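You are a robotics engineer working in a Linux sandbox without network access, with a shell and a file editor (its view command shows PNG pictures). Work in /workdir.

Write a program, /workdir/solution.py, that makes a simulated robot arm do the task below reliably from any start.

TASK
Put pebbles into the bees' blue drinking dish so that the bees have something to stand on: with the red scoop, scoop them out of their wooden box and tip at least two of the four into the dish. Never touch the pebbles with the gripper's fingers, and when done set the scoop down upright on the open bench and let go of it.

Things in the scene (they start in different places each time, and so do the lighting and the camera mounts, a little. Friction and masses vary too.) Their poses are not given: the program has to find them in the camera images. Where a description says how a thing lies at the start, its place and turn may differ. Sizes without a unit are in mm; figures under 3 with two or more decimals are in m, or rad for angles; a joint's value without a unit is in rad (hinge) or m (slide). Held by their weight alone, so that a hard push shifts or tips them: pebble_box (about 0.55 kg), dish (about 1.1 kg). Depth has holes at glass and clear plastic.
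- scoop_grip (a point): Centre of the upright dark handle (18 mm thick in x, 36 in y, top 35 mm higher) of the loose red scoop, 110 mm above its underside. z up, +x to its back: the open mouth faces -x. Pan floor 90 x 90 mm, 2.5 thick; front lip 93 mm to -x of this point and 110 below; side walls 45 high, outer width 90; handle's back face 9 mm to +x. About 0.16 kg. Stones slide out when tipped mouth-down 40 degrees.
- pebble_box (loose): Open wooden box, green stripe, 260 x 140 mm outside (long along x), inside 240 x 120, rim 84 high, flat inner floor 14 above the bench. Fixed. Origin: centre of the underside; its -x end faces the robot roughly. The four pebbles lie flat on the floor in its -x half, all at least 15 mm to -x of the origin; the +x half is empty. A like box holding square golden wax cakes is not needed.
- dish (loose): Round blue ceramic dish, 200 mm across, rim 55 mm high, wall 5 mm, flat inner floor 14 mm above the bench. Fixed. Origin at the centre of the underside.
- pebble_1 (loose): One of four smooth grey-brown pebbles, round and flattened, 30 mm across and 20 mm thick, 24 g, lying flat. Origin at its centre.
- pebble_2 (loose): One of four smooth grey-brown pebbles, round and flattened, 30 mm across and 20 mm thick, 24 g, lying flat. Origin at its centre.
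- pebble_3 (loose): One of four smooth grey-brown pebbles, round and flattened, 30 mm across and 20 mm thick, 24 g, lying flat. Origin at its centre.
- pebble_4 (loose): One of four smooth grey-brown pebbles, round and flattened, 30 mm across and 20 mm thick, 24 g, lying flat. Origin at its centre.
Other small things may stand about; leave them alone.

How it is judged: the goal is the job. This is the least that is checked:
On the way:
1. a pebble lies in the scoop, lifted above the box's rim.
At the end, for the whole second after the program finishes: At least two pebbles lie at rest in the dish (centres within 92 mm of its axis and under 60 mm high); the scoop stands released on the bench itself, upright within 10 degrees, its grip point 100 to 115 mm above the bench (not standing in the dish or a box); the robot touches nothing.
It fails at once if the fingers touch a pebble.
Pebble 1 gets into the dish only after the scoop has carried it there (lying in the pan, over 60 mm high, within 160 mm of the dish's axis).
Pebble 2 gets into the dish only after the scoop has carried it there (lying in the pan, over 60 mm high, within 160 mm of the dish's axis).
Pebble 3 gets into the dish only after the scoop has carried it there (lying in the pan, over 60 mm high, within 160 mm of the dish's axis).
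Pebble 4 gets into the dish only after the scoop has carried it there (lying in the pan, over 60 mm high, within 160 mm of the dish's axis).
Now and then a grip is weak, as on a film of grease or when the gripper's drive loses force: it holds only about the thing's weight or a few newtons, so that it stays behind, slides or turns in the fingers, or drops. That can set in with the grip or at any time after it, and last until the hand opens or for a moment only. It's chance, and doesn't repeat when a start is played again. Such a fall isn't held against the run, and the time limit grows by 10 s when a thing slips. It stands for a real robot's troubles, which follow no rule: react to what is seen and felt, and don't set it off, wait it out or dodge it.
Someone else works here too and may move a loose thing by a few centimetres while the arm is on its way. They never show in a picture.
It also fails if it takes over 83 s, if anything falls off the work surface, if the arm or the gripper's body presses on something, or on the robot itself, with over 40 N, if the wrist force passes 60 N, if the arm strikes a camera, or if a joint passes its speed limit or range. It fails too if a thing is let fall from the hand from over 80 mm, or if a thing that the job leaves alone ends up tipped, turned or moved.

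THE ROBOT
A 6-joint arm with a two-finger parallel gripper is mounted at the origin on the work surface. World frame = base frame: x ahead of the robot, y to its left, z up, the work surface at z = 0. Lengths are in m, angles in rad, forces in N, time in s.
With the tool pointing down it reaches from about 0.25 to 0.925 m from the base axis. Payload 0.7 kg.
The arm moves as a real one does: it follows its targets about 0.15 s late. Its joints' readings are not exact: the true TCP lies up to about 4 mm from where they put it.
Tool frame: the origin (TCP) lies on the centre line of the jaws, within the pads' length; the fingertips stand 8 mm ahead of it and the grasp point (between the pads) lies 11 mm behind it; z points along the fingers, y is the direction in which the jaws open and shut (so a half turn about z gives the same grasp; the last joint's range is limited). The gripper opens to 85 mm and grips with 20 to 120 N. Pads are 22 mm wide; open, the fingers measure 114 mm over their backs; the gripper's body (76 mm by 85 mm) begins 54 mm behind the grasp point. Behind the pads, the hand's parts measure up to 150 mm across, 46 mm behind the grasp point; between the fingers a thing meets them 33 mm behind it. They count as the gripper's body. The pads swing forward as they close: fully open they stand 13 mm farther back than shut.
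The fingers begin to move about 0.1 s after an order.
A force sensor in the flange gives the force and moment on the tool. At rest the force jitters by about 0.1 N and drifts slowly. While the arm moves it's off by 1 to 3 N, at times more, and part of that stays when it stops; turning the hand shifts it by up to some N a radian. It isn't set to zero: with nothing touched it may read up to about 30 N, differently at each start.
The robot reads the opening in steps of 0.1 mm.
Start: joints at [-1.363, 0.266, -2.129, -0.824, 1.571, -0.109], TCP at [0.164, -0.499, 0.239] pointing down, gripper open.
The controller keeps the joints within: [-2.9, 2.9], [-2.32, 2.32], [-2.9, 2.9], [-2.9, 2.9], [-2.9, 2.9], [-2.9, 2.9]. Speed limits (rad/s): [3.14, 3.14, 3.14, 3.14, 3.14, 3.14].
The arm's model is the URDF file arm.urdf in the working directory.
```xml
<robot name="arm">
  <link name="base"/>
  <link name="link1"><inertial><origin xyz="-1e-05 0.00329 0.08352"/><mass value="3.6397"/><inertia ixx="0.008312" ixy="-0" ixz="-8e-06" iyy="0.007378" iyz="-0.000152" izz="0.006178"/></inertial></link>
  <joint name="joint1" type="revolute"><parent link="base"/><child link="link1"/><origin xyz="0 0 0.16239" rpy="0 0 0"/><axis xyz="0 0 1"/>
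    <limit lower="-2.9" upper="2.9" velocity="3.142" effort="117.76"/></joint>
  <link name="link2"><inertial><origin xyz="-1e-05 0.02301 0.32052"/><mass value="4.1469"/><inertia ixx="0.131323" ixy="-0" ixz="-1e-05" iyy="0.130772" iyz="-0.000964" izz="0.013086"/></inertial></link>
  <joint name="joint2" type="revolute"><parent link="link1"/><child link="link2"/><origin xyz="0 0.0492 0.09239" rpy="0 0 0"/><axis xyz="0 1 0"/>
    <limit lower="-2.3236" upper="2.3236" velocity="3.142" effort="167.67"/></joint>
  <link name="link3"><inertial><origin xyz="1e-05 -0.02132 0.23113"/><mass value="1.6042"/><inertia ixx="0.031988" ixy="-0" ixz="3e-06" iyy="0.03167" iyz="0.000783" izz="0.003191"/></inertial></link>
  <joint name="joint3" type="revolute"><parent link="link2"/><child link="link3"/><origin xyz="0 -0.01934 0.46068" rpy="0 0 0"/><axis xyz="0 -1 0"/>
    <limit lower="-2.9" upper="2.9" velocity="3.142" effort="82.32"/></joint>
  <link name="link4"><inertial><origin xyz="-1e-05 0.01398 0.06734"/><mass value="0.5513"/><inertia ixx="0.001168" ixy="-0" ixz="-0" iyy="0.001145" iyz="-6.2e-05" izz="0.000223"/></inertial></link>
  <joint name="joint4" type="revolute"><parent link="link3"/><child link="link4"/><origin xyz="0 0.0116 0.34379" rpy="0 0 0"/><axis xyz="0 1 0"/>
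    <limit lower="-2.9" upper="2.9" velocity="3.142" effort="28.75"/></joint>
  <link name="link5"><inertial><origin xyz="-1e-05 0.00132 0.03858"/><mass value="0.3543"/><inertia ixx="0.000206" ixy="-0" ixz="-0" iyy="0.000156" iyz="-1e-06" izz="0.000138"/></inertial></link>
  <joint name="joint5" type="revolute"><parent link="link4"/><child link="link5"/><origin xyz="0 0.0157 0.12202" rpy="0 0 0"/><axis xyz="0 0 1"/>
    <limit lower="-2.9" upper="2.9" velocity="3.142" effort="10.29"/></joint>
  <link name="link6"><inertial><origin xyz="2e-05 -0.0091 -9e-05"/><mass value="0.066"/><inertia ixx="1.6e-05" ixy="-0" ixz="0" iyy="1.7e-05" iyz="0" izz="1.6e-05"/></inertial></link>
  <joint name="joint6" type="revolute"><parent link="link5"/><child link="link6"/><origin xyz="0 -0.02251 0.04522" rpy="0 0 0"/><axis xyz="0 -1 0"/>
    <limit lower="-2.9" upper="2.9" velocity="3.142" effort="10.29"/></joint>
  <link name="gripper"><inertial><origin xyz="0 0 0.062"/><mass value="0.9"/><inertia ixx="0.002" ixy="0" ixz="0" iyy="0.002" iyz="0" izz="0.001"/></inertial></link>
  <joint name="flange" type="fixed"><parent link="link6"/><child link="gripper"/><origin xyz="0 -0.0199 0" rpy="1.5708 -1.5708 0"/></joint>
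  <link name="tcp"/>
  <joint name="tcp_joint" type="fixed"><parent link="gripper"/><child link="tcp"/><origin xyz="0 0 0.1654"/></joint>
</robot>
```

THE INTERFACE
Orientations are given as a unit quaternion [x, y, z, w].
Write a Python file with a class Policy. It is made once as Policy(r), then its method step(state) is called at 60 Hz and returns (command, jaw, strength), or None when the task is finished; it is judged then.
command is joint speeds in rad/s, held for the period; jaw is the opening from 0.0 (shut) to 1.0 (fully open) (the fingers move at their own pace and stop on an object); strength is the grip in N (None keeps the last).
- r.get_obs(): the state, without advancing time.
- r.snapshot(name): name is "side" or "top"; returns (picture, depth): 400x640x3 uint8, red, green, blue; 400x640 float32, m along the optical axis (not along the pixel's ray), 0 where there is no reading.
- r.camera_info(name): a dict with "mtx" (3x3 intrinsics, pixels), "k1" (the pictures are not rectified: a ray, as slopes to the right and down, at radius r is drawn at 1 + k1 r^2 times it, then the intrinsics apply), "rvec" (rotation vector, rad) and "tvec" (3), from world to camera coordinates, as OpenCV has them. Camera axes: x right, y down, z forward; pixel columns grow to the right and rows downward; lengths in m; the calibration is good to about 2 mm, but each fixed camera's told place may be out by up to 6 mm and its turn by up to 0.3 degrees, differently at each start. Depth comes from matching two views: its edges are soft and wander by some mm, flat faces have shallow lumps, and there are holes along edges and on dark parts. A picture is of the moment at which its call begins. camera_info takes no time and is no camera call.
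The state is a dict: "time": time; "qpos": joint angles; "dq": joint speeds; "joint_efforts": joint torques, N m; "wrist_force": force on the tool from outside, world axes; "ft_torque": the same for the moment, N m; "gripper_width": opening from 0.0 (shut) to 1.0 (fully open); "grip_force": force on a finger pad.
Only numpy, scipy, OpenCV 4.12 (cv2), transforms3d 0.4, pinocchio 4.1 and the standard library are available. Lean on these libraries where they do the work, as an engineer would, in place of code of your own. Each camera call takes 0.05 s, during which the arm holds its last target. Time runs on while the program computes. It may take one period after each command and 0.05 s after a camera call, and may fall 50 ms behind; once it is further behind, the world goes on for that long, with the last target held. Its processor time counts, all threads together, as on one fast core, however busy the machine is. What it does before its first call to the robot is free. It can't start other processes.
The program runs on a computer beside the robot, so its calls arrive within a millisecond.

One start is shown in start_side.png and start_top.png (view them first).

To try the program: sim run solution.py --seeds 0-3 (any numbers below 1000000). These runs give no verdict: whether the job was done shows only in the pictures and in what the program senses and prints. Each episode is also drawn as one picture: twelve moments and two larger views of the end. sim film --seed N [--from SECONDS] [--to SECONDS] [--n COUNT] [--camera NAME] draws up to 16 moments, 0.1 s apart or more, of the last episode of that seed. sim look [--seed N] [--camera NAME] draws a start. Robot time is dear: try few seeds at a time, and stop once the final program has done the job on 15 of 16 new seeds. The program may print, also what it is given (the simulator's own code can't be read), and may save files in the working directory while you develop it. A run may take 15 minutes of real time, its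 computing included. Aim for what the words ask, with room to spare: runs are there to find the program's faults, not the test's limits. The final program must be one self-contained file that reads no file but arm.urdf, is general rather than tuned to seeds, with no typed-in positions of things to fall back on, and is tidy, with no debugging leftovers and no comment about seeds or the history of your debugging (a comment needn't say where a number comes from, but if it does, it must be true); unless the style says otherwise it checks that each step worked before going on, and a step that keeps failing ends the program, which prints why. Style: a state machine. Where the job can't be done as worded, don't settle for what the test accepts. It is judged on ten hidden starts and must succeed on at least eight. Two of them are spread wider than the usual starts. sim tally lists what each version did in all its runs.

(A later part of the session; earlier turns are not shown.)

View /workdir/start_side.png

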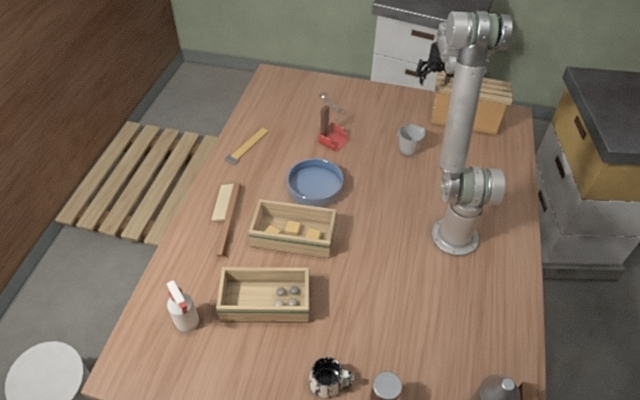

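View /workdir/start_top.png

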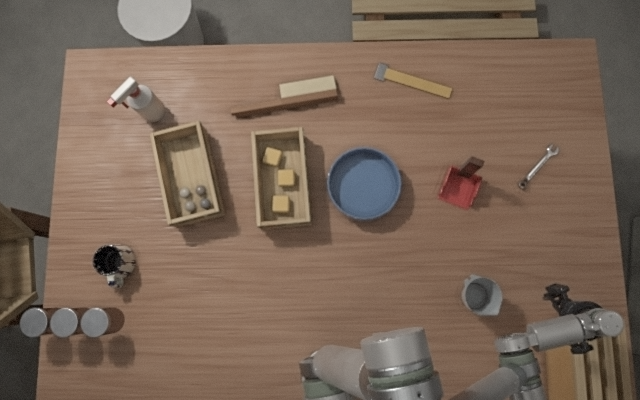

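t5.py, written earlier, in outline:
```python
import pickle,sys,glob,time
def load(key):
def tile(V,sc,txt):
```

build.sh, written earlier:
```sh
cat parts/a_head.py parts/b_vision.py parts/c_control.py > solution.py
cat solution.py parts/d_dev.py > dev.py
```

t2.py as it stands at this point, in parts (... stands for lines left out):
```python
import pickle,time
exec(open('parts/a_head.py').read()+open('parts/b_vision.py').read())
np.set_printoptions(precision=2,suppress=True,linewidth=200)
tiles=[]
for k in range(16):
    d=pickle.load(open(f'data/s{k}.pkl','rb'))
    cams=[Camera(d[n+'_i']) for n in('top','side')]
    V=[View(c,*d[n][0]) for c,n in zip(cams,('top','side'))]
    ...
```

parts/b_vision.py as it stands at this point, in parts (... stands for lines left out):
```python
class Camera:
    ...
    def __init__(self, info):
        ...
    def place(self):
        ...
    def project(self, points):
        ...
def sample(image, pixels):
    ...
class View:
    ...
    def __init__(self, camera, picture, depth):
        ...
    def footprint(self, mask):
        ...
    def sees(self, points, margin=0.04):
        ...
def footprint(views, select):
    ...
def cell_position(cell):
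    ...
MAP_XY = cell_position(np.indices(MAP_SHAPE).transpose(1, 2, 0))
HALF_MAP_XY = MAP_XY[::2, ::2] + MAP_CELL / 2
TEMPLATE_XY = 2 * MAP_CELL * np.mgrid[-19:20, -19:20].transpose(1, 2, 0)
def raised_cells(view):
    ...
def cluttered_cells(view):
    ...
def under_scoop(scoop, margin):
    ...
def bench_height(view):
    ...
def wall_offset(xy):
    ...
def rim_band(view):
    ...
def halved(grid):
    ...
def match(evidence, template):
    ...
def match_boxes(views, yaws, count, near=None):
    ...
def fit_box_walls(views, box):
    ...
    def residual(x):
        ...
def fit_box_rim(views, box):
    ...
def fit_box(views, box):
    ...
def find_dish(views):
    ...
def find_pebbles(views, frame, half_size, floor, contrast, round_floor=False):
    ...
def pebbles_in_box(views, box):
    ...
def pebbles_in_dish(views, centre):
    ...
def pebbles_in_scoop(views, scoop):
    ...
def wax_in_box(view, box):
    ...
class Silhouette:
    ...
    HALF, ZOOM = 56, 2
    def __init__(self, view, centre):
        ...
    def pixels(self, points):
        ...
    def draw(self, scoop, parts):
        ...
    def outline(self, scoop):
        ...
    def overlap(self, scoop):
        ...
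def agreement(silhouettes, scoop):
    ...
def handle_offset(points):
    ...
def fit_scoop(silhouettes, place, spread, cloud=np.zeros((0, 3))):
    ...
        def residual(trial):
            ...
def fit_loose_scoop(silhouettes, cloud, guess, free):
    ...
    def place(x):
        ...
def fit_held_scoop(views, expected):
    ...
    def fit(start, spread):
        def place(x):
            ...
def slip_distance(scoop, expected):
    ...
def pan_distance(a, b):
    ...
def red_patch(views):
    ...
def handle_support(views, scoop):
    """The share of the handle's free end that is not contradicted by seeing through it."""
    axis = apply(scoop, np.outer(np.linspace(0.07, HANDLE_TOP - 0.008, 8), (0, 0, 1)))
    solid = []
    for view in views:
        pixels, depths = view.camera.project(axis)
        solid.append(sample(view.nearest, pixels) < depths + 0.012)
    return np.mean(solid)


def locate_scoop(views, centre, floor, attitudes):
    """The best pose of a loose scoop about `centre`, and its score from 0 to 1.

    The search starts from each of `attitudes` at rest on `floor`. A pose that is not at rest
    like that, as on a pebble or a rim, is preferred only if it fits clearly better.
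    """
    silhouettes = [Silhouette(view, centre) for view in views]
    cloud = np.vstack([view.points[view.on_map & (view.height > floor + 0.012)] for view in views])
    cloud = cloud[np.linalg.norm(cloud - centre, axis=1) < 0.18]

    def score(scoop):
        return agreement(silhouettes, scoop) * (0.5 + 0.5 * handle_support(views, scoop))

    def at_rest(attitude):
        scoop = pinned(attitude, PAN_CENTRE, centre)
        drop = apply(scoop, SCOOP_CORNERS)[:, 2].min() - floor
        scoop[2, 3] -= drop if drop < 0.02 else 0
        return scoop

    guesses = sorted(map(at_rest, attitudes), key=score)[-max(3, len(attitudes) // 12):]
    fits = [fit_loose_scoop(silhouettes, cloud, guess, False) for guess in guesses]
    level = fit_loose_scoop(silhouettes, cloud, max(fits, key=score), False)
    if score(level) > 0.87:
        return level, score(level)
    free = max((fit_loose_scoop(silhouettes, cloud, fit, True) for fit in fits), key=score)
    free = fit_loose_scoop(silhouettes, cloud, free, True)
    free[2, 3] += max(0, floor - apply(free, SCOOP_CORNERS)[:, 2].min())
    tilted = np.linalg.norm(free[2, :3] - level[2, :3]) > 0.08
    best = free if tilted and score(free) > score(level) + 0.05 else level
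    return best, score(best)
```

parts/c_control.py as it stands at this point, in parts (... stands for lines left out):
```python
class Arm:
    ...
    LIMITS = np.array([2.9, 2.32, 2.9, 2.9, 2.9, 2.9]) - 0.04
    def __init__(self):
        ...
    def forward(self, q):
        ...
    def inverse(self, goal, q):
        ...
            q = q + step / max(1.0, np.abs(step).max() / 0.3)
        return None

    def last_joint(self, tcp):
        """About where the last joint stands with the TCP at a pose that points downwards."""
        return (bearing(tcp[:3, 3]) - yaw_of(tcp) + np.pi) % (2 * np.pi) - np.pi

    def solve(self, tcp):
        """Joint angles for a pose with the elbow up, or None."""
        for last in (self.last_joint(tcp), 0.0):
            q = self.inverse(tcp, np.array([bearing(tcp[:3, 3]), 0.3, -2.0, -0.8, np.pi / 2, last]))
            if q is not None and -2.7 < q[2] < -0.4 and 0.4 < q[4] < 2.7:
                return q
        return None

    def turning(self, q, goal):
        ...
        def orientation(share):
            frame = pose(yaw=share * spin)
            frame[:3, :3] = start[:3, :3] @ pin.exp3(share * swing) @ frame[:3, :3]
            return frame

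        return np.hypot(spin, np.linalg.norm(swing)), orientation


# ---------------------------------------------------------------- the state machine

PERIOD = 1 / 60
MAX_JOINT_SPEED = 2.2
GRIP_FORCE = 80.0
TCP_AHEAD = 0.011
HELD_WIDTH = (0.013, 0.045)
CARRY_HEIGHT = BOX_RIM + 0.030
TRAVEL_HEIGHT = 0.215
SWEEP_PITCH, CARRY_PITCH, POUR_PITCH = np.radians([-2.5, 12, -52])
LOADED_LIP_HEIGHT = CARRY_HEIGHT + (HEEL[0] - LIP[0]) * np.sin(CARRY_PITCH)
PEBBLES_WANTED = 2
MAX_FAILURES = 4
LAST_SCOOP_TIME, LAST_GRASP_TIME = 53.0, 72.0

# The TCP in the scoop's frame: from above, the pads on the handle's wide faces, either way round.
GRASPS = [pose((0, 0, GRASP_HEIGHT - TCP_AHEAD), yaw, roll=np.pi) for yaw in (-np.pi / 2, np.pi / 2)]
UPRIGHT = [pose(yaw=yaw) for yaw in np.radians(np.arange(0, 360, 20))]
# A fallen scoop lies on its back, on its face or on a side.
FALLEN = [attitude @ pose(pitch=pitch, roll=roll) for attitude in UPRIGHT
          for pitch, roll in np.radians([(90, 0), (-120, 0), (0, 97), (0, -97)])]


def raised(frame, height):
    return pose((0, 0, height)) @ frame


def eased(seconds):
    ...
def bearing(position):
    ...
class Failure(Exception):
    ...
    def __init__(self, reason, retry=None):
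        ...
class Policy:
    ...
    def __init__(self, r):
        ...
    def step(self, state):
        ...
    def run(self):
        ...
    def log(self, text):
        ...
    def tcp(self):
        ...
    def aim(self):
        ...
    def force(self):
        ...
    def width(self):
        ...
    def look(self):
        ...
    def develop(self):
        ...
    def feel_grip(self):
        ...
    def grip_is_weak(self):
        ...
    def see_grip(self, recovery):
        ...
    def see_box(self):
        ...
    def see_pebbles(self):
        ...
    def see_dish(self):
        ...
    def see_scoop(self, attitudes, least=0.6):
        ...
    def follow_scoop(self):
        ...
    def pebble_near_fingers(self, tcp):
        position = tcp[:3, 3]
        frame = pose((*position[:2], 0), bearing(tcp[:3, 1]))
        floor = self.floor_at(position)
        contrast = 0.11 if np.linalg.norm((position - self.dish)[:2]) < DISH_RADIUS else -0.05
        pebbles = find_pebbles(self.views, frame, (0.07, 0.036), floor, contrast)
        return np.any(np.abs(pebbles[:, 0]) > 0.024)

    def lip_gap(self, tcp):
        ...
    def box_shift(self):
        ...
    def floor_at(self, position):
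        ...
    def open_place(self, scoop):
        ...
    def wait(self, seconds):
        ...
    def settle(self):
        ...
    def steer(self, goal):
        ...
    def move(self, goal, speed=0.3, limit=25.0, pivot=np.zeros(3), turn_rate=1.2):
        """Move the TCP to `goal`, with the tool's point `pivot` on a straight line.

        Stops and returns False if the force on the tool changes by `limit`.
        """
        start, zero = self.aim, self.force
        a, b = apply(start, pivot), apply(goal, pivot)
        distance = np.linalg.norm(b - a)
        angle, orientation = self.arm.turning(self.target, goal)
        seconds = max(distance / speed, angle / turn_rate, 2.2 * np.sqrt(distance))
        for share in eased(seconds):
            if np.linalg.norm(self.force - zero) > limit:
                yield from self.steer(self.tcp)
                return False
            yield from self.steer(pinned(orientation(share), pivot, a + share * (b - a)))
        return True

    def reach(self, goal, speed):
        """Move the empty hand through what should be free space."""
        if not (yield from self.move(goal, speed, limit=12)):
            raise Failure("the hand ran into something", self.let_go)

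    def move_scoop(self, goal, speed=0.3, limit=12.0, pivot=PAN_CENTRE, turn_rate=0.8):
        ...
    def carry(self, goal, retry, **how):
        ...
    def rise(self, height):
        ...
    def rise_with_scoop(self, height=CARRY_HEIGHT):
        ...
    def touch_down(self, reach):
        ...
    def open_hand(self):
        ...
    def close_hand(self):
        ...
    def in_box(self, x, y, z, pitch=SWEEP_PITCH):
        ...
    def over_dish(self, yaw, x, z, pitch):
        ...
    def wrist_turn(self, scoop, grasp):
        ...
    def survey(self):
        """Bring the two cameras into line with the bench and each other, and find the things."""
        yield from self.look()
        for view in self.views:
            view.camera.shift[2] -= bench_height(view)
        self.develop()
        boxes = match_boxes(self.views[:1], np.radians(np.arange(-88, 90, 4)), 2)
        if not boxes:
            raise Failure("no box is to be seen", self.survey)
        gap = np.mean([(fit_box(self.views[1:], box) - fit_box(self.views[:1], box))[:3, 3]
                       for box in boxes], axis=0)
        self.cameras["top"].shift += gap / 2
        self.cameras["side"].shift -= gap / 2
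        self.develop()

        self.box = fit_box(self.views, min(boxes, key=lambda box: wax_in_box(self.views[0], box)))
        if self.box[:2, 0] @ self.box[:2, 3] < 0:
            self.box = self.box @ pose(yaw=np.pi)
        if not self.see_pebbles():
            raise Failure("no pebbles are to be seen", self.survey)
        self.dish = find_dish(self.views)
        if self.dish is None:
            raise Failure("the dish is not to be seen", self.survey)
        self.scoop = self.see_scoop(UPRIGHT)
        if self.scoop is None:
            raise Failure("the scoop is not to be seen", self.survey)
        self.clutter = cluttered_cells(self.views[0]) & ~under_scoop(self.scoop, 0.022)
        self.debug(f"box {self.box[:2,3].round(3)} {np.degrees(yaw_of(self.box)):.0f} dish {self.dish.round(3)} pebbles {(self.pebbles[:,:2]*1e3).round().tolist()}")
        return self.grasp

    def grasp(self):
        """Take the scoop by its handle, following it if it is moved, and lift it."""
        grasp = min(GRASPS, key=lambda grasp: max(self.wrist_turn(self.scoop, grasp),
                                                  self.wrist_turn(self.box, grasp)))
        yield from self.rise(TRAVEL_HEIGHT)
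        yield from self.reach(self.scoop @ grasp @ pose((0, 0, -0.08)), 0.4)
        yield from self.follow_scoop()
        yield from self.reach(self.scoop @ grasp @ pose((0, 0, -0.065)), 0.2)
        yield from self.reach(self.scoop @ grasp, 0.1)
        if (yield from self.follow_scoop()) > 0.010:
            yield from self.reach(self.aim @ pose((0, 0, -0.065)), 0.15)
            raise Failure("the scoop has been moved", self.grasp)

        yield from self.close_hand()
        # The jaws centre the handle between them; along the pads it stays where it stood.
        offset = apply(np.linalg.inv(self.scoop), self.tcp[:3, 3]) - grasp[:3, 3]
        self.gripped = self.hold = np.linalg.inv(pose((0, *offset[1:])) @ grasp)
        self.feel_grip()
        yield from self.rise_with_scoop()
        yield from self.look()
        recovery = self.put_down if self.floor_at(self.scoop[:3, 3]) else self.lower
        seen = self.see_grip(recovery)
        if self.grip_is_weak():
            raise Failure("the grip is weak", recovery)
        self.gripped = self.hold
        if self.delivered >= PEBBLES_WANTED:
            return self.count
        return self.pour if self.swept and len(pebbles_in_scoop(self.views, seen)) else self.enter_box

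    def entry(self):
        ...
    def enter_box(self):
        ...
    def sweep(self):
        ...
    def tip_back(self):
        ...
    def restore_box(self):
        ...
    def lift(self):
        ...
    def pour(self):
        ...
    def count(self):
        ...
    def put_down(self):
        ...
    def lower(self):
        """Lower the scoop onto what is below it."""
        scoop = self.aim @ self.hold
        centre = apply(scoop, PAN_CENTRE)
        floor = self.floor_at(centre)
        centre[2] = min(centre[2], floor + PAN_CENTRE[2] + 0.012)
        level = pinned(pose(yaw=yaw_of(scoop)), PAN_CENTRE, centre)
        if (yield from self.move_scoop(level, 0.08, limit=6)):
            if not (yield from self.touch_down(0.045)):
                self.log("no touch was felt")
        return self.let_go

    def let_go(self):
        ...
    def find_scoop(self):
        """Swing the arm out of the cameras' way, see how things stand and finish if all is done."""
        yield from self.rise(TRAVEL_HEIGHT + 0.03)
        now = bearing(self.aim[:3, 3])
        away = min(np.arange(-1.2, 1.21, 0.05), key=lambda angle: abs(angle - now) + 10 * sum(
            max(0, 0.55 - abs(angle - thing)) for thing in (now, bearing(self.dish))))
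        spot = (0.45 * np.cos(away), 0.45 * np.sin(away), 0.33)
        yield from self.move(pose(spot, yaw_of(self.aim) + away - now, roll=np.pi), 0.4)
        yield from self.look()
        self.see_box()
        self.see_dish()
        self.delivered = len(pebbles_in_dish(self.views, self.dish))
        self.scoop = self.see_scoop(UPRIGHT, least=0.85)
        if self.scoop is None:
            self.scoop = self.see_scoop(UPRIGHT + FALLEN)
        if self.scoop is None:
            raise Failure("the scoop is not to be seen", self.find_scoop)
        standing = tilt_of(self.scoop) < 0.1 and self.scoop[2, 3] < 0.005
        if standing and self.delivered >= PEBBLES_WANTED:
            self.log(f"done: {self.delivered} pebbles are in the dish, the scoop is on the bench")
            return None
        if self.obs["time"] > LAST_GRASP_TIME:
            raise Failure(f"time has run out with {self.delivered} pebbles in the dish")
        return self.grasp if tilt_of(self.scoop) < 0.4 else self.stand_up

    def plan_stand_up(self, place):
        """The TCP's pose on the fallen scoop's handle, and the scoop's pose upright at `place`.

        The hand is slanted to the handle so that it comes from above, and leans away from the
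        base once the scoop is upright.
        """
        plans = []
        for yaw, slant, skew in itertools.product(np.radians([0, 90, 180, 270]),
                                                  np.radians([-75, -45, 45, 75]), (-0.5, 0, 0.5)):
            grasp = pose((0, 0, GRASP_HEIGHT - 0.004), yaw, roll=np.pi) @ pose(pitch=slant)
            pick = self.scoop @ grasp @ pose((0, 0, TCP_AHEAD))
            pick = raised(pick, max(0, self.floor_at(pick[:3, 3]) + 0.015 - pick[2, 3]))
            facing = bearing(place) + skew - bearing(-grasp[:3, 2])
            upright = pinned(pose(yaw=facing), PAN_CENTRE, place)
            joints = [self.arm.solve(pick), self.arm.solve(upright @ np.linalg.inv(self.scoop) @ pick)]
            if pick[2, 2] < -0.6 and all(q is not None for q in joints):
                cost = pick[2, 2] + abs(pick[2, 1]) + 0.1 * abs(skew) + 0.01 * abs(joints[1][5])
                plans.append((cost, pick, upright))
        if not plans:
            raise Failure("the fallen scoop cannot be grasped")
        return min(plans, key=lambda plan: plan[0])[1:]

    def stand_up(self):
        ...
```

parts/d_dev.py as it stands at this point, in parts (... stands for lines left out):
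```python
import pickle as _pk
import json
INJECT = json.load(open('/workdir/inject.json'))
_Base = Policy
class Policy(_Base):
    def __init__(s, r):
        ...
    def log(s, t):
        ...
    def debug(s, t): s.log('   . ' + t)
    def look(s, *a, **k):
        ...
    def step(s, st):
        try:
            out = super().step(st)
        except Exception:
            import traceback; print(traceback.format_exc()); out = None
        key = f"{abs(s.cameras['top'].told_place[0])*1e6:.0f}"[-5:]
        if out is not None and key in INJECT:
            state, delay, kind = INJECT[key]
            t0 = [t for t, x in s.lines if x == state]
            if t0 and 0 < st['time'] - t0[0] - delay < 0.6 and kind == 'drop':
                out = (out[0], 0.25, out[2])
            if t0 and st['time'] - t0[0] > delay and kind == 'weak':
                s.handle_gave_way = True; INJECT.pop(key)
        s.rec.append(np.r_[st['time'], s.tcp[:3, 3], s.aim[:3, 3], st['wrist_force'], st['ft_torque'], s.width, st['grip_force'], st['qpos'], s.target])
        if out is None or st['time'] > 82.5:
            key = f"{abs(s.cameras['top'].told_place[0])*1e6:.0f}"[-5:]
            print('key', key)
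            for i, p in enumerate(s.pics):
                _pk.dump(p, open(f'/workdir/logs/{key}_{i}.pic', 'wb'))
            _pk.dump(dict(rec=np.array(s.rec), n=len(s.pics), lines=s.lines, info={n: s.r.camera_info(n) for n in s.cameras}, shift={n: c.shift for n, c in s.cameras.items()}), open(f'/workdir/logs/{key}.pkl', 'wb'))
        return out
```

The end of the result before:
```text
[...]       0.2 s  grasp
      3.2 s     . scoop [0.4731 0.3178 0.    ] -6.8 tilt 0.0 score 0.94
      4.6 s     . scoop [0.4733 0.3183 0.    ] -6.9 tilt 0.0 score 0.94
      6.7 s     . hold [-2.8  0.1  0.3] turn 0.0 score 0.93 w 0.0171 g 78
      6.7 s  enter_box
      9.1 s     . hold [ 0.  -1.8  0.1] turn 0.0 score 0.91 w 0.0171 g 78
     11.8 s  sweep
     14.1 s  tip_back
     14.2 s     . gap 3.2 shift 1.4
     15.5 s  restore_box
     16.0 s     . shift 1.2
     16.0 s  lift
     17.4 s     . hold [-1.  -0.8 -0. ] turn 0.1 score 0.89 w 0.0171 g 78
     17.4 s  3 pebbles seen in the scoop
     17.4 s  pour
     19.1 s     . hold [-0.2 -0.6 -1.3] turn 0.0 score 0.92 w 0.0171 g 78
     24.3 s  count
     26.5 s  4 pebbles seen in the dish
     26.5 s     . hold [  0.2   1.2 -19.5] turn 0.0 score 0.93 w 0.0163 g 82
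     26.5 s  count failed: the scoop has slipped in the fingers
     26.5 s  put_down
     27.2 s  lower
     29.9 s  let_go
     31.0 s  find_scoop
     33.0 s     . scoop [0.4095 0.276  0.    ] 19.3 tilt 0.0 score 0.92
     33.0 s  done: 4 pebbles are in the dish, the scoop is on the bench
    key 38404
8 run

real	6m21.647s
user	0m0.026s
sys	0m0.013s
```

```bash
cd /workdir; cat > t11.py <<'E'
from t5 import *
import dev
T=[]
for key,t in eval(sys.argv[1]):
  for p,V in load(key):
    if abs(p['t']-t)<.11:
        c=red_patch(V); fl=.014 if wall_offset(apply(np.linalg.inv(p['box']),c)[:2])<0 or np.linalg.norm((c-p['dish'])[:2])<.1 else 0
        sc,s=locate_scoop(V,c,fl,dev.UPRIGHT+dev.FALLEN); print(key,t,sc.round(2).tolist(),s)
        col=[]
        for v in V:
            cam=v.camera;u,w=np.clip(cam.project(apply(sc,PAN_CENTRE[None]))[0][0].astype(int),(78,78),(562,322))
            im=cv2.resize(v.rgb[w-78:w+78,u-78:u+78,::-1].astype(np.uint8),None,fx=3,fy=3,interpolation=cv2.INTER_CUBIC)
            for q in cam.project(apply(sc,np.vstack([PAN_EDGES[::2],edge_points(HANDLE_PART,.008)])))[0]: cv2.circle(im,tuple(np.rint((q-(u-78,w-78)+.5)*3-.5).astype(int)),0,(0,255,0),-1)
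            col.append(im)
        T.append(np.vstack(col))
cv2.imwrite('z.png',np.hstack(T))
E
python t11.py "[('07353',10.3),('18871',30.7),('18871',38.3),('31547',10.5)]"; cp z.png z1.png; python show.py 18871 31 43; sim film --seed 12 --from 33 --to 35.5 --n 4 --camera side
```

View /workdir/z1.png

View /workdir/p.png

```text
07353 10.3 [[0.45, 0.42, 0.78, 0.51], [0.21, -0.91, 0.37, -0.17], [0.87, 0.0, -0.5, 0.1], [0.0, 0.0, 0.0, 1.0]] 0.7035879112699122
18871 30.7 [[0.0, 0.81, 0.59, 0.37], [-0.0, 0.59, -0.81, -0.3], [-1.0, 0.0, 0.0, 0.02], [0.0, 0.0, 0.0, 1.0]] 0.8469217970049917
18871 38.3 [[0.11, 0.77, 0.62, 0.37], [0.07, 0.62, -0.78, -0.3], [-0.99, 0.13, 0.01, 0.03], [0.0, 0.0, 0.0, 1.0]] 0.9052959501557633
31547 10.5 [[0.0, -0.34, 0.94, 0.63], [0.0, 0.94, 0.34, 0.1], [-1.0, 0.0, 0.0, 0.01], [0.0, 0.0, 0.0, 1.0]] 0.849712368168744
picture: /workdir/pics/part_4_12.png
```

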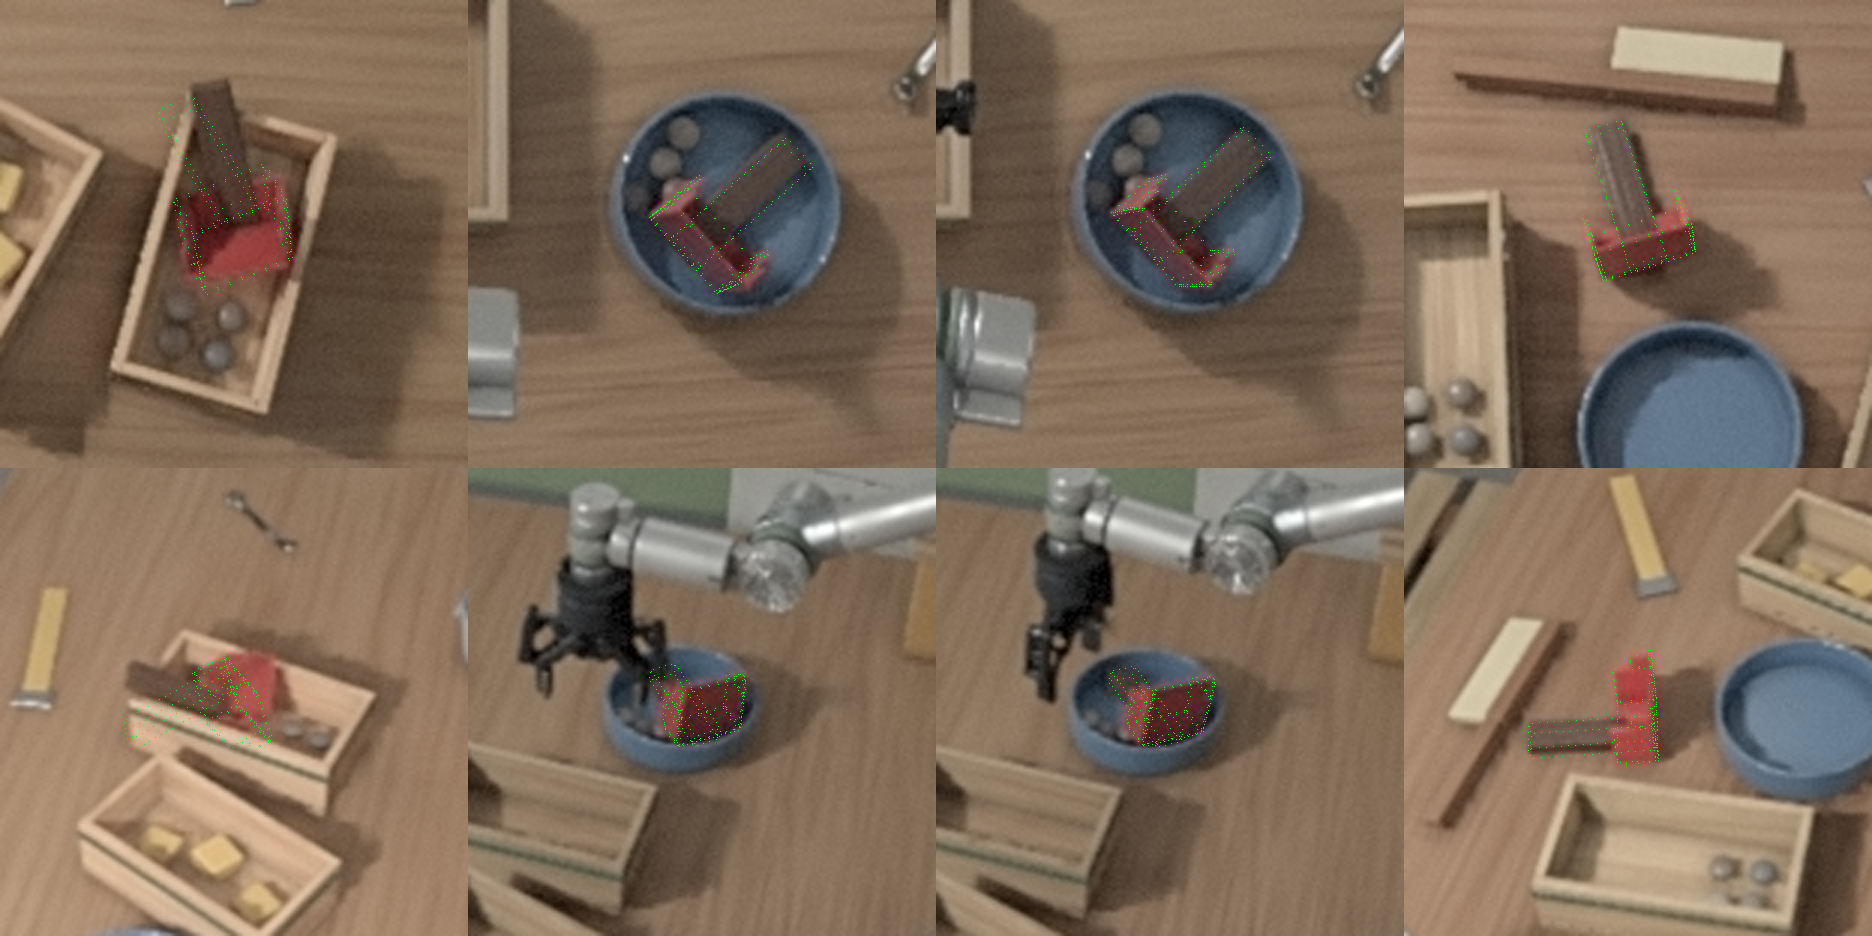

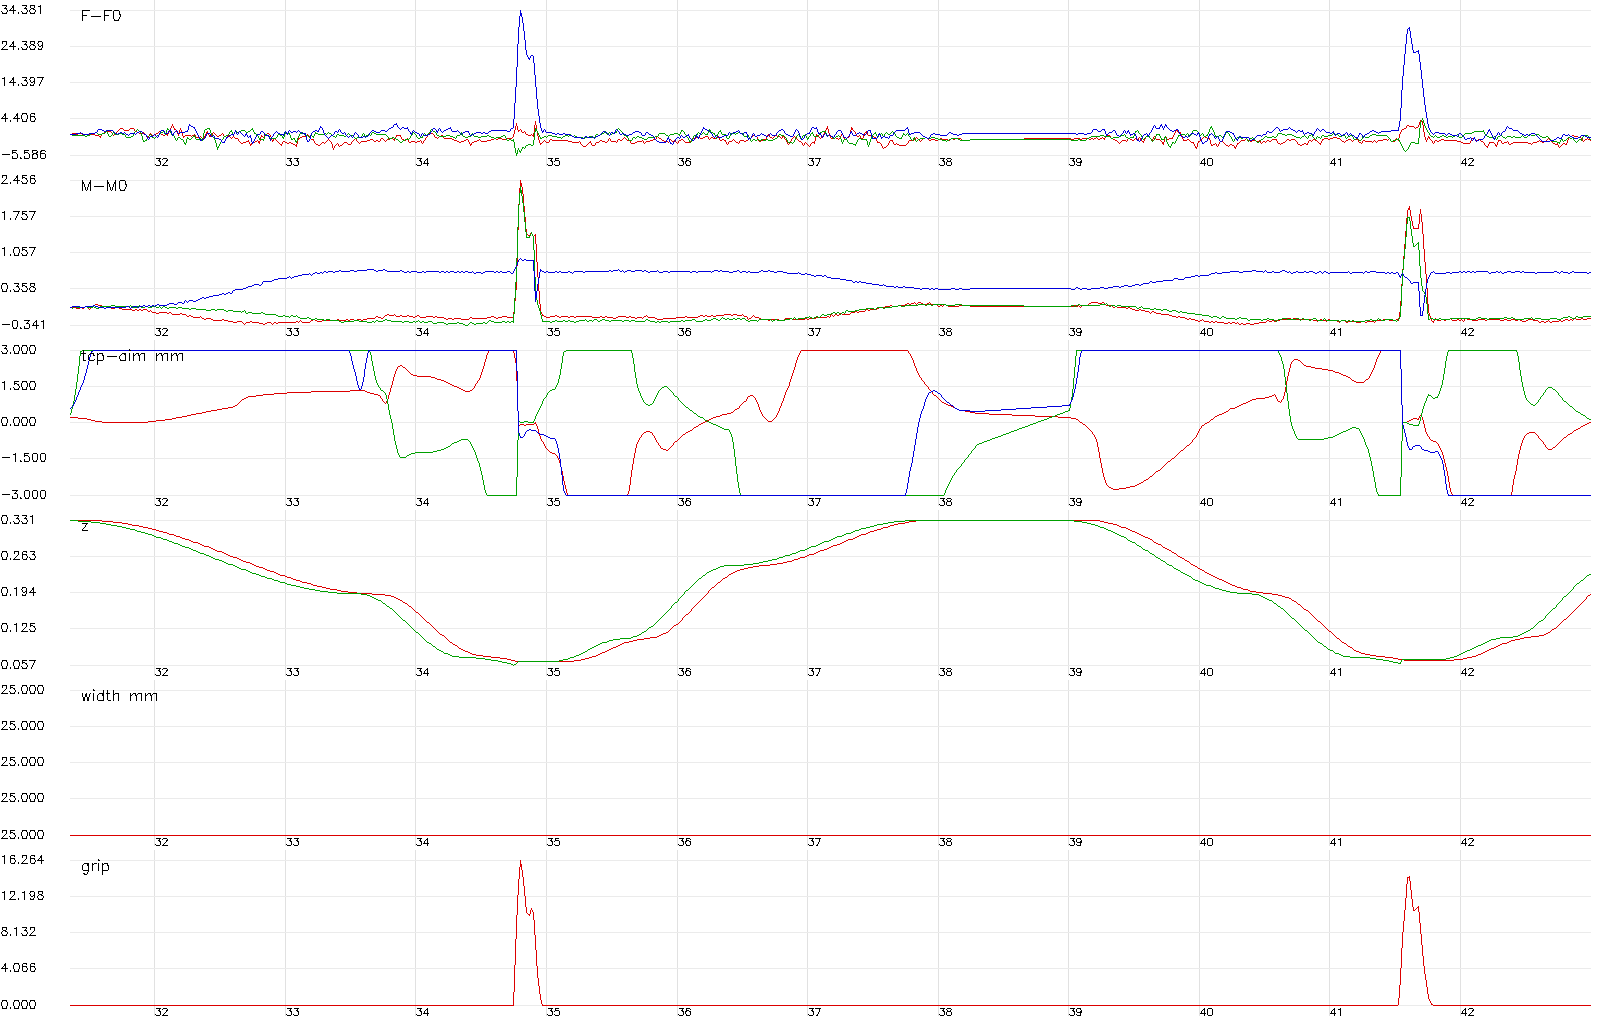

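```bash
cd /workdir; python - <<'E'
s=open('parts/b_vision.py').read()
s=s.replace("        solid.append(sample(view.nearest, pixels) < depths + 0.012)","        solid.append(np.minimum(sample(view.nearest, pixels), sample(view.depth, pixels))\n                     < depths + 0.012)")
s+='''

def obstacle_points(view, scoop):
    """Depth points of what stands on the bench, other than the scoop."""
    points = view.points[view.on_map & (view.height > 0.026) & (view.height < 0.25)
                         & (view.redness < 0)]
    local = apply(np.linalg.inv(scoop), points)
    in_pan = np.all(np.abs(local - (-0.048, 0, 0.022)) < (0.053, 0.053, 0.031), axis=1)
    return points[~in_pan & (handle_offset(local) > 0.009)]


def points_in_hand(points, tcp):
    """How many points lie within the fingers or the body of the half-open hand, or close by."""
    x, y, z = apply(np.linalg.inv(tcp), points).T
    fingers = (np.abs(x) < 0.018) & (np.abs(y) < 0.050) & (z < 0.012)
    body = (np.abs(x) < 0.048) & (np.abs(y) < 0.078) & (z < -0.050)
    return np.sum((fingers | body) & (z > -0.25))
'''
open('parts/b_vision.py','w').write(s)

s=open('parts/c_control.py').read()
a=s.index("    def solve(self"); b=s.index("# ---------------------------------------------------------------- the state machine")
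s=s[:a]+'''    def way(self, q, goal, pivot):
        """The way to `goal` on which the tool's point `pivot` goes straight.

        Returns its length, its angle and the TCP's pose as a function of the share done. The
        turn about the tool's axis goes the way round that the last joint's range allows.
        """
        start = self.forward(q)
        a, b = apply(start, pivot), apply(goal, pivot)
        relative = start[:3, :3].T @ goal[:3, :3]
        spin = np.arctan2(relative[1, 0] - relative[0, 1], relative[0, 0] + relative[1, 1])
        swing = pin.log3(relative @ pose(yaw=-spin)[:3, :3])
        end = q[5] + bearing(goal[:3, 3]) - bearing(start[:3, 3]) + spin
        if abs(end) > np.pi + 0.1:
            spin -= 2 * np.pi * np.sign(end)

        def tcp_at(share):
            frame = pose(yaw=share * spin)
            frame[:3, :3] = start[:3, :3] @ pin.exp3(share * swing) @ frame[:3, :3]
            return pinned(frame, pivot, a + share * (b - a))

        return np.linalg.norm(b - a), np.hypot(spin, np.linalg.norm(swing)), tcp_at

    def can_pass(self, q, goals):
        """Whether the TCP can go through some poses without the arm folding or stretching."""
        for goal in goals:
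            tcp_at = self.way(q, goal, np.zeros(3))[2]
            for share in np.linspace(0.1, 1, 10):
                q = self.inverse(tcp_at(share), q)
                if q is None or not (-2.7 < q[2] < -0.4 and 0.4 < q[4] < 2.7 and abs(q[5]) < 2.75):
                    return False
        return True


'''+s[b:]
a=s.index("        start, zero = self.aim, self.force\n        a, b"); b=s.index("    def reach(")
s=s[:a]+'''        zero = self.force
        distance, angle, tcp_at = self.arm.way(self.target, goal, pivot)
        for share in eased(max(distance / speed, angle / turn_rate, 2.2 * np.sqrt(distance))):
            if np.linalg.norm(self.force - zero) > limit:
                yield from self.steer(self.tcp)
                return False
            yield from self.steer(tcp_at(share))
        return True

'''+s[b:]
s=s.replace('''# A fallen scoop lies on its back, on its face or on a side.
FALLEN = [attitude @ pose(pitch=pitch, roll=roll) for attitude in UPRIGHT
          for pitch, roll in np.radians([(90, 0), (-120, 0), (0, 97), (0, -97)])]''','''# A fallen scoop lies on its back, on its face or on a side, or leans on a rim.
FALLEN = [attitude @ pose(pitch=pitch, roll=roll) for attitude in UPRIGHT for pitch, roll
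          in np.radians([(90, 0), (-120, 0), (0, 97), (0, -97), (60, 0), (30, 0), (-45, 0),
                         (0, 45), (0, -45)])]''')
a=s.index("    def plan_stand_up")
s=s[:a]+'''    def plan_stand_up(self):
        """The TCP's pose on the fallen scoop's handle, and the scoop's pose upright on the bench.

        The hand is slanted to the handle so that it comes from above, and leans outwards or
        sideways once the scoop is upright. The clearest plan within the arm's reach is taken.
        """
        place = apply(self.open_place(self.scoop), PAN_CENTRE)
        obstacles = obstacle_points(self.views[0], self.scoop)
        plans = []
        for height, yaw, slant in itertools.product((0.116, 0.100, 0.086),
                                                    np.radians([0, 90, 180, 270]),
                                                    np.radians([-75, -55, -35, 35, 55, 75])):
            grasp = pose((0, 0, height), yaw, roll=np.pi) @ pose(pitch=slant)
            pick = self.scoop @ grasp @ pose((0, 0, TCP_AHEAD))
            pick = raised(pick, max(0, self.floor_at(pick[:3, 3]) + 0.013 - pick[2, 3]))
            if pick[2, 2] > -0.6 or abs(pick[2, 1]) > 0.6 or self.pebble_near_fingers(pick):
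                continue
            grasp = np.linalg.inv(self.scoop) @ pick
            pick_cost = (0.05 * points_in_hand(obstacles, pick) + abs(pick[2, 1])
                         + 0.5 * pick[2, 2] + 0.3 * abs(slant) - 2 * height)
            for skew in (-1.4, -1.0, -0.5, 0, 0.5, 1.0, 1.4):
                facing = bearing(place) + skew - bearing(-grasp[:3, 2])
                upright = pinned(pose(yaw=facing), PAN_CENTRE, place)
                cost = pick_cost + 0.05 * points_in_hand(obstacles, upright @ grasp)
                plans.append((cost + 0.02 * abs(skew), pick, upright, upright @ grasp))
        for _, pick, upright, release in sorted(plans, key=lambda plan: plan[0])[:80]:
            over = raised(pick, 0.17)
            if self.arm.can_pass(self.target, [over, pick, over, raised(release, 0.15), release]):
                return pick, upright
        raise Failure("the fallen scoop cannot be grasped safely")

    def stand_up(self):
        """Pick up the fallen scoop and turn it upright over an open place."""
        pick, upright = self.plan_stand_up()
        self.jaw = 0.7
        before = pick @ pose((0, 0, -0.05))
        yield from self.reach(raised(before, 0.12), 0.3)
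        yield from self.reach(before, 0.12)
        yield from self.reach(pick, 0.035)
        yield from self.close_hand()
        self.gripped = self.hold = np.linalg.inv(pick) @ self.scoop
        yield from self.rise_with_scoop(0.15)
        yield from self.carry(raised(upright, 0.15), self.put_down, turn_rate=1.1)
        return self.lower
'''
s=s.replace('''        position = tcp[:3, 3]
        frame = pose((*position[:2], 0), bearing(tcp[:3, 1]))
        floor = self.floor_at(position)
''','''        """Whether a pebble shows beside a lying handle where the half-open fingers would stand."""
        position = tcp[:3, 3]
        frame = pose((*position[:2], 0), bearing(tcp[:3, 1]))
        floor = self.floor_at(position)
        if position[2] > floor + PEBBLE_THICK + 0.02:
            return False
''').replace("(0.07, 0.036), floor, contrast)\n        return np.any(np.abs(pebbles[:, 0]) > 0.024)","(0.08, 0.05), floor, contrast)\n        along, across = np.abs(pebbles[:, :2]).T\n        return np.any((along > 0.028) & (along < 0.062) & (across < 0.030))")
s=s.replace('''        yield from self.reach(self.scoop @ grasp @ pose((0, 0, -0.08)), 0.4)
        yield from self.follow_scoop()
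        yield from self.reach(self.scoop @ grasp @ pose((0, 0, -0.065)), 0.2)
        yield from self.reach(self.scoop @ grasp, 0.1)
''','''        above = grasp @ pose((0, 0, -0.052))
        yield from self.reach(raised(self.scoop @ above, 0.03), 0.4)
        yield from self.reach(self.scoop @ above, 0.1)
        yield from self.follow_scoop()
        yield from self.reach(self.scoop @ above, 0.1)
        yield from self.reach(self.scoop @ grasp, 0.05)
''')
s=s.replace('''            yield from self.reach(self.aim @ pose((0, 0, -0.065)), 0.15)
''','''            yield from self.reach(self.aim @ pose((0, 0, -0.06)), 0.15)
''')
s=s.replace("pose(spot, yaw_of(self.aim) + away - now, roll=np.pi)","pose(spot, away - np.clip(self.target[5], -2, 2), roll=np.pi)")
s=s.replace("self.move_scoop(level, 0.08, limit=6)","self.move_scoop(level, 0.07, limit=6)")
s=s.replace('''        self.scoop = self.see_scoop(UPRIGHT)
''','''        self.scoop = self.see_scoop(UPRIGHT, least=0.5)
''')
open('parts/c_control.py','w').write(s)
E
sh build.sh; python t11.py "[('07353',10.3),('18871',30.7),('31547',10.5)]"
cat > t12.py <<'E'
from t5 import *
import dev
for key,t in eval(sys.argv[1]):
  d=pickle.load(open(f'logs/{key}.pkl','rb'));L=list(load(key))
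  for p,V in L:
    if abs(p['t']-t)<.11:
        class R:
            def camera_info(s,n): return d['info'][n]
        P=dev._Base(R());P.debug=print;P.views=V;P.box=p['box'];P.dish=p['dish'];P.clutter=cluttered_cells(L[0][1][0])&~under_scoop(L[1][0]['scoop'],.022)
        r=d['rec'][np.argmax(d['rec'][:,0]>=p['t'])];P.target=r[21:27]
        t0=time.process_time();P.scoop=P.see_scoop(dev.UPRIGHT+dev.FALLEN);t1=time.process_time()
        pick,up=P.plan_stand_up();g=np.linalg.inv(P.scoop)@pick;ob=obstacle_points(V[0],P.scoop)
        print(t1-t0,time.process_time()-t1,'pick',pick[:3,3]*1e3,pick[:3,2].round(2).tolist(),'g',g[:3,3]*1e3,g[:3,2].round(2).tolist(),'rel',(up@g)[:3,3]*1e3,(up@g)[:3,2].round(2).tolist(),points_in_hand(ob,pick),points_in_hand(ob,up@g))
E
OMP_NUM_THREADS=1 python t12.py "[('07353',10.3),('18871',30.7),('31547',10.5)]"
```

View /workdir/z.png

```text
07353 10.3 [[0.48, -0.3, 0.83, 0.5], [0.15, 0.95, 0.26, -0.17], [-0.87, 0.0, 0.5, 0.02], [0.0, 0.0, 0.0, 1.0]] 0.7875384615384615
18871 30.7 [[0.11, 0.77, 0.63, 0.37], [0.09, 0.62, -0.78, -0.3], [-0.99, 0.14, 0.0, 0.03], [0.0, 0.0, 0.0, 1.0]] 0.9080889997920566
31547 10.5 [[0.0, -0.34, 0.94, 0.63], [0.0, 0.94, 0.34, 0.1], [-1.0, 0.0, 0.0, 0.01], [0.0, 0.0, 0.0, 1.0]] 0.849712368168744
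scoop [ 0.5 -0.2  0. ] 17.4 tilt 60.0 score 0.79
2.683062869 0.1011343379999996 pick [ 595.5 -138.3   67.3] [-0.4, -0.13, -0.91] g [  6.3   0.  107. ] [0.57, 0.0, -0.82] rel [ 377.3 -301.8  107. ] [-0.45, 0.36, -0.82] 157 0
scoop [ 0.4 -0.3  0. ] 38.1 tilt 89.9 score 0.91
1.9893310579999994 0.1726173400000004 pick [ 431.7 -376.8   27. ] [-0.06, 0.28, -0.96] g [-1.2  1.7 97.2] [0.97, -0.0, -0.26] rel [ 281.7 -556.2   97.2] [-0.9, -0.35, -0.26] 0 0
scoop [0.6 0.1 0. ] 19.7 tilt 90.0 score 0.85
1.860141886 0.15547526499999975 pick [735.7 139.2  13. ] [-0.24, -0.09, -0.97] g [ -4.    0.  113.2] [0.97, -0.0, -0.26] rel [316.7 151.9 113.2] [0.38, -0.89, -0.26] 1 0
```

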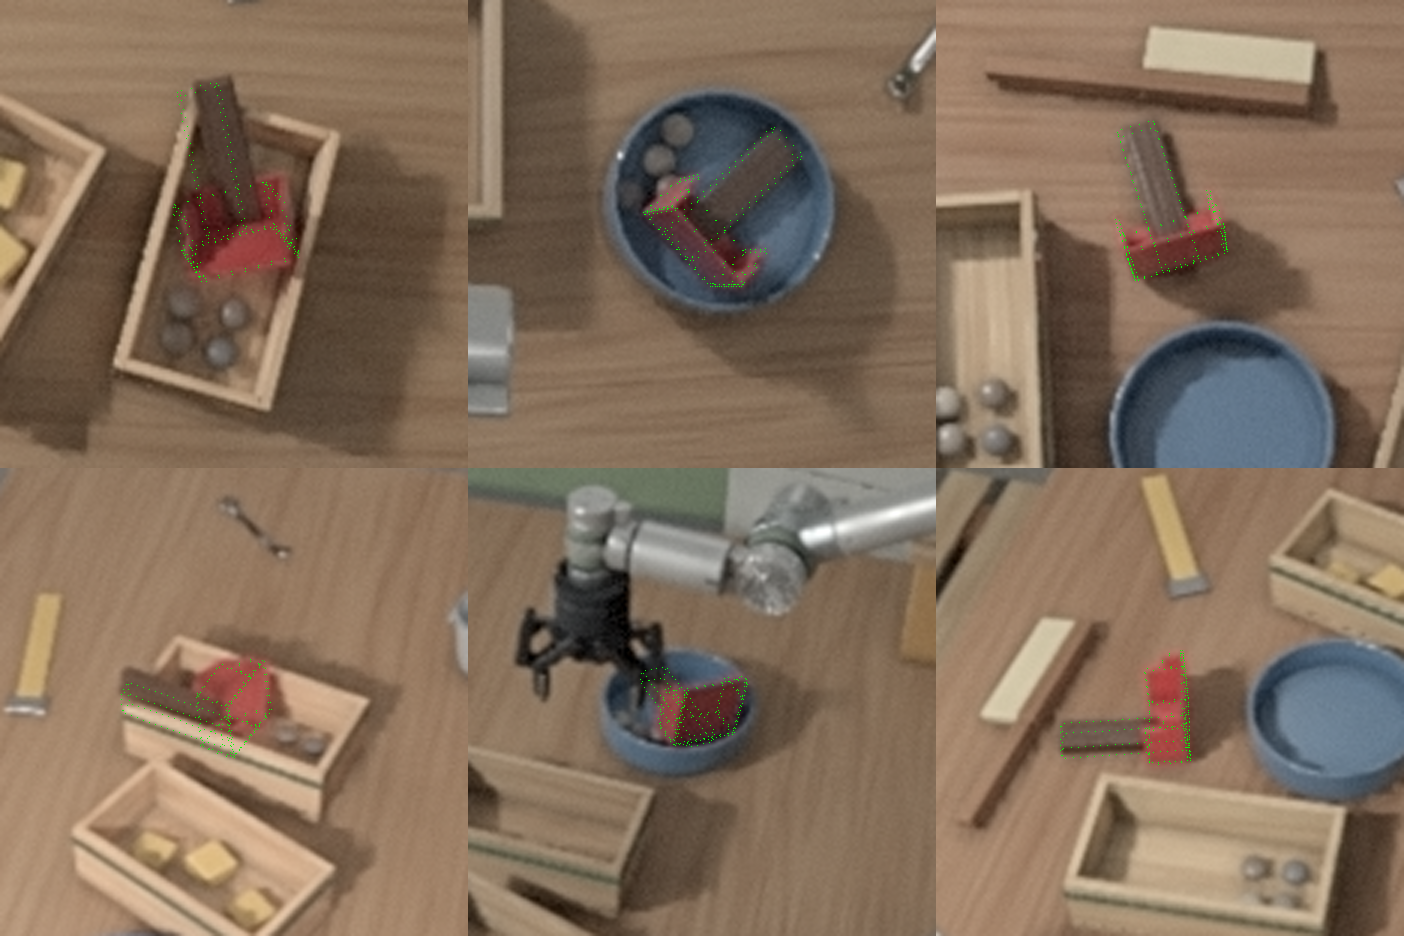

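```bash
cd /workdir; python - <<'E'
s=open('parts/b_vision.py').read()
s=s.replace("len(attitudes) // 12","len(attitudes) // 20")
s=s.replace('''    best = free if tilted and score(free) > score(level) + 0.05 else level
''','''    margin = 0.05 if tilt_of(level) < 0.01 else 0.0
    best = free if (tilted or not margin) and score(free) > score(level) + margin else level
''').replace('''    tilted = np.linalg.norm(free[2, :3] - level[2, :3]) > 0.08
    margin = 0.05 if tilt_of(level) < 0.01 else 0.0
    best = free if (tilted or not margin) and score(free) > score(level) + margin else level
    return best, score(best)''','''    if tilt_of(level) < 0.01 and (tilt_of(free) < 0.08 or score(free) < score(level) + 0.05):
        return level, score(level)
    best = max(level, free, key=score)
    return best, score(best)''').replace('''The search starts from each of `attitudes` at rest on `floor`. A pose that is not at rest
    like that, as on a pebble or a rim, is preferred only if it fits clearly better.''','''The search starts from each of `attitudes` at rest on `floor`. An upright pose gives way
    to a tilted one, as on a pebble, only if that fits clearly better.''')
open('parts/b_vision.py','w').write(s)
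E
sh build.sh; rm logs/*
echo '{"18871":["count",1.0,"drop"],"31547":["enter_box",1.2,"drop"],"38404":["enter_box",0.9,"drop"],"98598":["count",1.6,"drop"]}' > inject.json
time sim run dev.py --seeds 7,12,14,17 > run3.txt; cat run3.txt | cut -c1-170 | grep -v '\. \(touch\|dish\|box\|hold\)'
```

```text
seed 7: ran (30.57 s, 1.48 s of it while the program computed)
  peaks (forces smoothed over 0.04 s; joint_speed as a share of its limit): {'wrist_N': 12.46, 'joint_speed': 0.43}
  printed:
      0.3 s  survey
      0.4 s     . scoop [ 0.5377 -0.3435  0.    ] 10.1 tilt 0.0 score 0.94
      0.4 s  grasp
      3.1 s     . scoop [ 0.5362 -0.3432  0.    ] 10.1 tilt 0.0 score 0.89
      4.6 s     . scoop [ 0.5376 -0.3426  0.    ] 7.5 tilt 0.0 score 0.89
      6.7 s  enter_box
     10.8 s  sweep
     13.1 s  tip_back
     13.6 s     . gap 1.3 shift 3.2
     14.9 s  restore_box
     15.3 s     . shift 3.6
     15.3 s  lift
     16.7 s  2 pebbles seen in the scoop
     16.7 s  pour
     23.6 s  count
     25.7 s  4 pebbles seen in the dish
     25.7 s  count failed: the scoop has slipped in the fingers
     25.7 s  put_down
     26.1 s  put_down failed: the scoop has left the fingers
     26.1 s  let_go
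     27.2 s  find_scoop
     29.0 s     . scoop [0.2897 0.2224 0.    ] 13.1 tilt 0.0 score 0.93
     29.0 s  done: 4 pebbles are in the dish, the scoop is on the bench
    key 98598
seed 12: ran (39.38 s, 1.68 s of it while the program computed)
  peaks (forces smoothed over 0.04 s; joint_speed as a share of its limit): {'wrist_N': 12.71, 'joint_speed': 0.56}
  printed:
      0.2 s  survey
      0.4 s     . scoop [0.4975 0.3858 0.    ] 11.4 tilt 0.0 score 0.90
      0.4 s  grasp
      4.1 s     . scoop [0.4969 0.3851 0.    ] 11.5 tilt 0.0 score 0.85
      5.7 s     . scoop [0.4965 0.3865 0.    ] 12.8 tilt 0.0 score 0.87
      7.8 s  enter_box
     12.7 s  sweep
     14.9 s  tip_back
     15.1 s     . gap 1.2 shift 1.1
     16.4 s  restore_box
     16.8 s     . shift 1.6
     16.8 s  lift
     18.2 s  4 pebbles seen in the scoop
     18.2 s  pour
     24.9 s  count
     26.7 s  count failed: the scoop has left the fingers
     26.7 s  let_go
     27.9 s  find_scoop
     29.9 s     . scoop [ 0.3631 -0.526   0.0343] 101.9 tilt 0.0 score 0.47
     29.9 s     . scoop [ 0.3638 -0.5441  0.009 ] -63.5 tilt 90.0 score 0.88
     29.9 s  stand_up
     36.6 s  stand_up failed: the scoop has left the fingers
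     36.6 s  let_go
     37.8 s  find_scoop
     38.1 s  find_scoop failed: the way leads out of the arm's reach
     38.1 s  giving up, because the way leads out of the arm's reach
    key 18871
seed 14: ran (61.84 s, 2.52 s of it while the program computed)
  peaks (forces smoothed over 0.04 s; joint_speed as a share of its limit): {'wrist_N': 15.62, 'joint_speed': 0.52}
  printed:
      0.2 s  survey
      0.3 s     . scoop [ 0.4855 -0.3595  0.    ] 3.7 tilt 0.0 score 0.93
      0.3 s  grasp
      3.0 s     . scoop [ 0.4855 -0.3581  0.    ] 5.2 tilt 0.0 score 0.90
      4.4 s     . scoop [ 0.4855 -0.3582  0.    ] 5.4 tilt 0.0 score 0.89
      6.5 s  enter_box
      8.5 s  enter_box failed: the scoop has left the fingers
      8.5 s  let_go
      9.7 s  find_scoop
     11.4 s     . scoop [0.6321 0.0594 0.0219] -103.5 tilt 0.0 score 0.30
     11.4 s     . scoop [0.62   0.1007 0.009 ] 22.3 tilt 90.0 score 0.87
     11.4 s  stand_up
     20.5 s  lower
     23.8 s  let_go
     24.8 s  find_scoop
     27.1 s     . scoop [0.267  0.2093 0.    ] 153.7 tilt 0.0 score 0.94
     27.1 s  grasp
     29.8 s     . scoop [0.267  0.2095 0.    ] 153.8 tilt 0.0 score 0.94
     31.3 s     . scoop [0.2671 0.2095 0.    ] 153.8 tilt 0.0 score 0.94
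     33.5 s  enter_box
     39.7 s  sweep
     42.0 s  tip_back
     42.1 s     . gap 1.8 shift 0.3
     43.5 s  restore_box
     43.9 s     . shift 0.2
     43.9 s  lift
     45.3 s  4 pebbles seen in the scoop
     45.3 s  pour
     51.9 s  count
     53.9 s  4 pebbles seen in the dish
     53.9 s  put_down
     54.2 s  lower
     57.2 s  let_go
     58.3 s  find_scoop
     60.4 s     . scoop [0.3339 0.2051 0.    ] 17.0 tilt 0.0 score 0.91
     60.4 s  done: 4 pebbles are in the dish, the scoop is on the bench
    key 31547
seed 17: ran (61.95 s, 2.43 s of it while the program computed)
  peaks (forces smoothed over 0.04 s; joint_speed as a share of its limit): {'wrist_N': 28.47, 'joint_speed': 0.61}
  printed:
      0.2 s  survey
      0.3 s     . scoop [0.4735 0.3174 0.    ] -6.7 tilt 0.0 score 0.94
      0.3 s  grasp
      3.9 s     . scoop [0.4731 0.318  0.    ] -6.5 tilt 0.0 score 0.95
      5.3 s     . scoop [0.4731 0.3189 0.    ] -5.9 tilt 0.0 score 0.93
      7.4 s  enter_box
      9.1 s  enter_box failed: the scoop has left the fingers
      9.1 s  let_go
     10.3 s  find_scoop
     11.9 s     . scoop [0.4974 0.1556 0.0616] 169.6 tilt 0.0 score 0.39
     11.9 s     . scoop [0.5155 0.1065 0.0633] -108.8 tilt 87.2 score 0.84
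     11.9 s  stand_up
     21.1 s  lower
     23.7 s  let_go
     24.8 s  find_scoop
     27.1 s     . scoop [0.4107 0.3203 0.    ] 66.5 tilt 0.0 score 0.90
     27.1 s  grasp
     31.0 s     . scoop [0.4106 0.3205 0.    ] 67.0 tilt 0.0 score 0.95
     32.5 s     . scoop [0.4103 0.3207 0.    ] 66.7 tilt 0.0 score 0.96
     34.6 s  enter_box
     39.4 s  sweep
     41.7 s  tip_back
     41.9 s     . gap 2.0 shift 0.3
     43.1 s  restore_box
     43.6 s     . shift 0.6
     43.6 s  lift
     45.0 s  3 pebbles seen in the scoop
     45.0 s  pour
     52.0 s  count
     54.1 s  4 pebbles seen in the dish
     54.1 s  put_down
     54.4 s  lower
     57.4 s  let_go
     58.4 s  find_scoop
     60.5 s     . scoop [0.4138 0.3447 0.    ] 21.8 tilt 0.0 score 0.91
     60.5 s  done: 4 pebbles are in the dish, the scoop is on the bench
    key 38404
seed 7 drawn, picture: /workdir/pics/film_49_7.png
seed 12 drawn, picture: /workdir/pics/film_49_12.png
seed 14 drawn, picture: /workdir/pics/film_49_14.png
seed 17 drawn, picture: /workdir/pics/film_49_17.png
4 run

real	3m39.042s
user	0m0.022s
sys	0m0.019s
```

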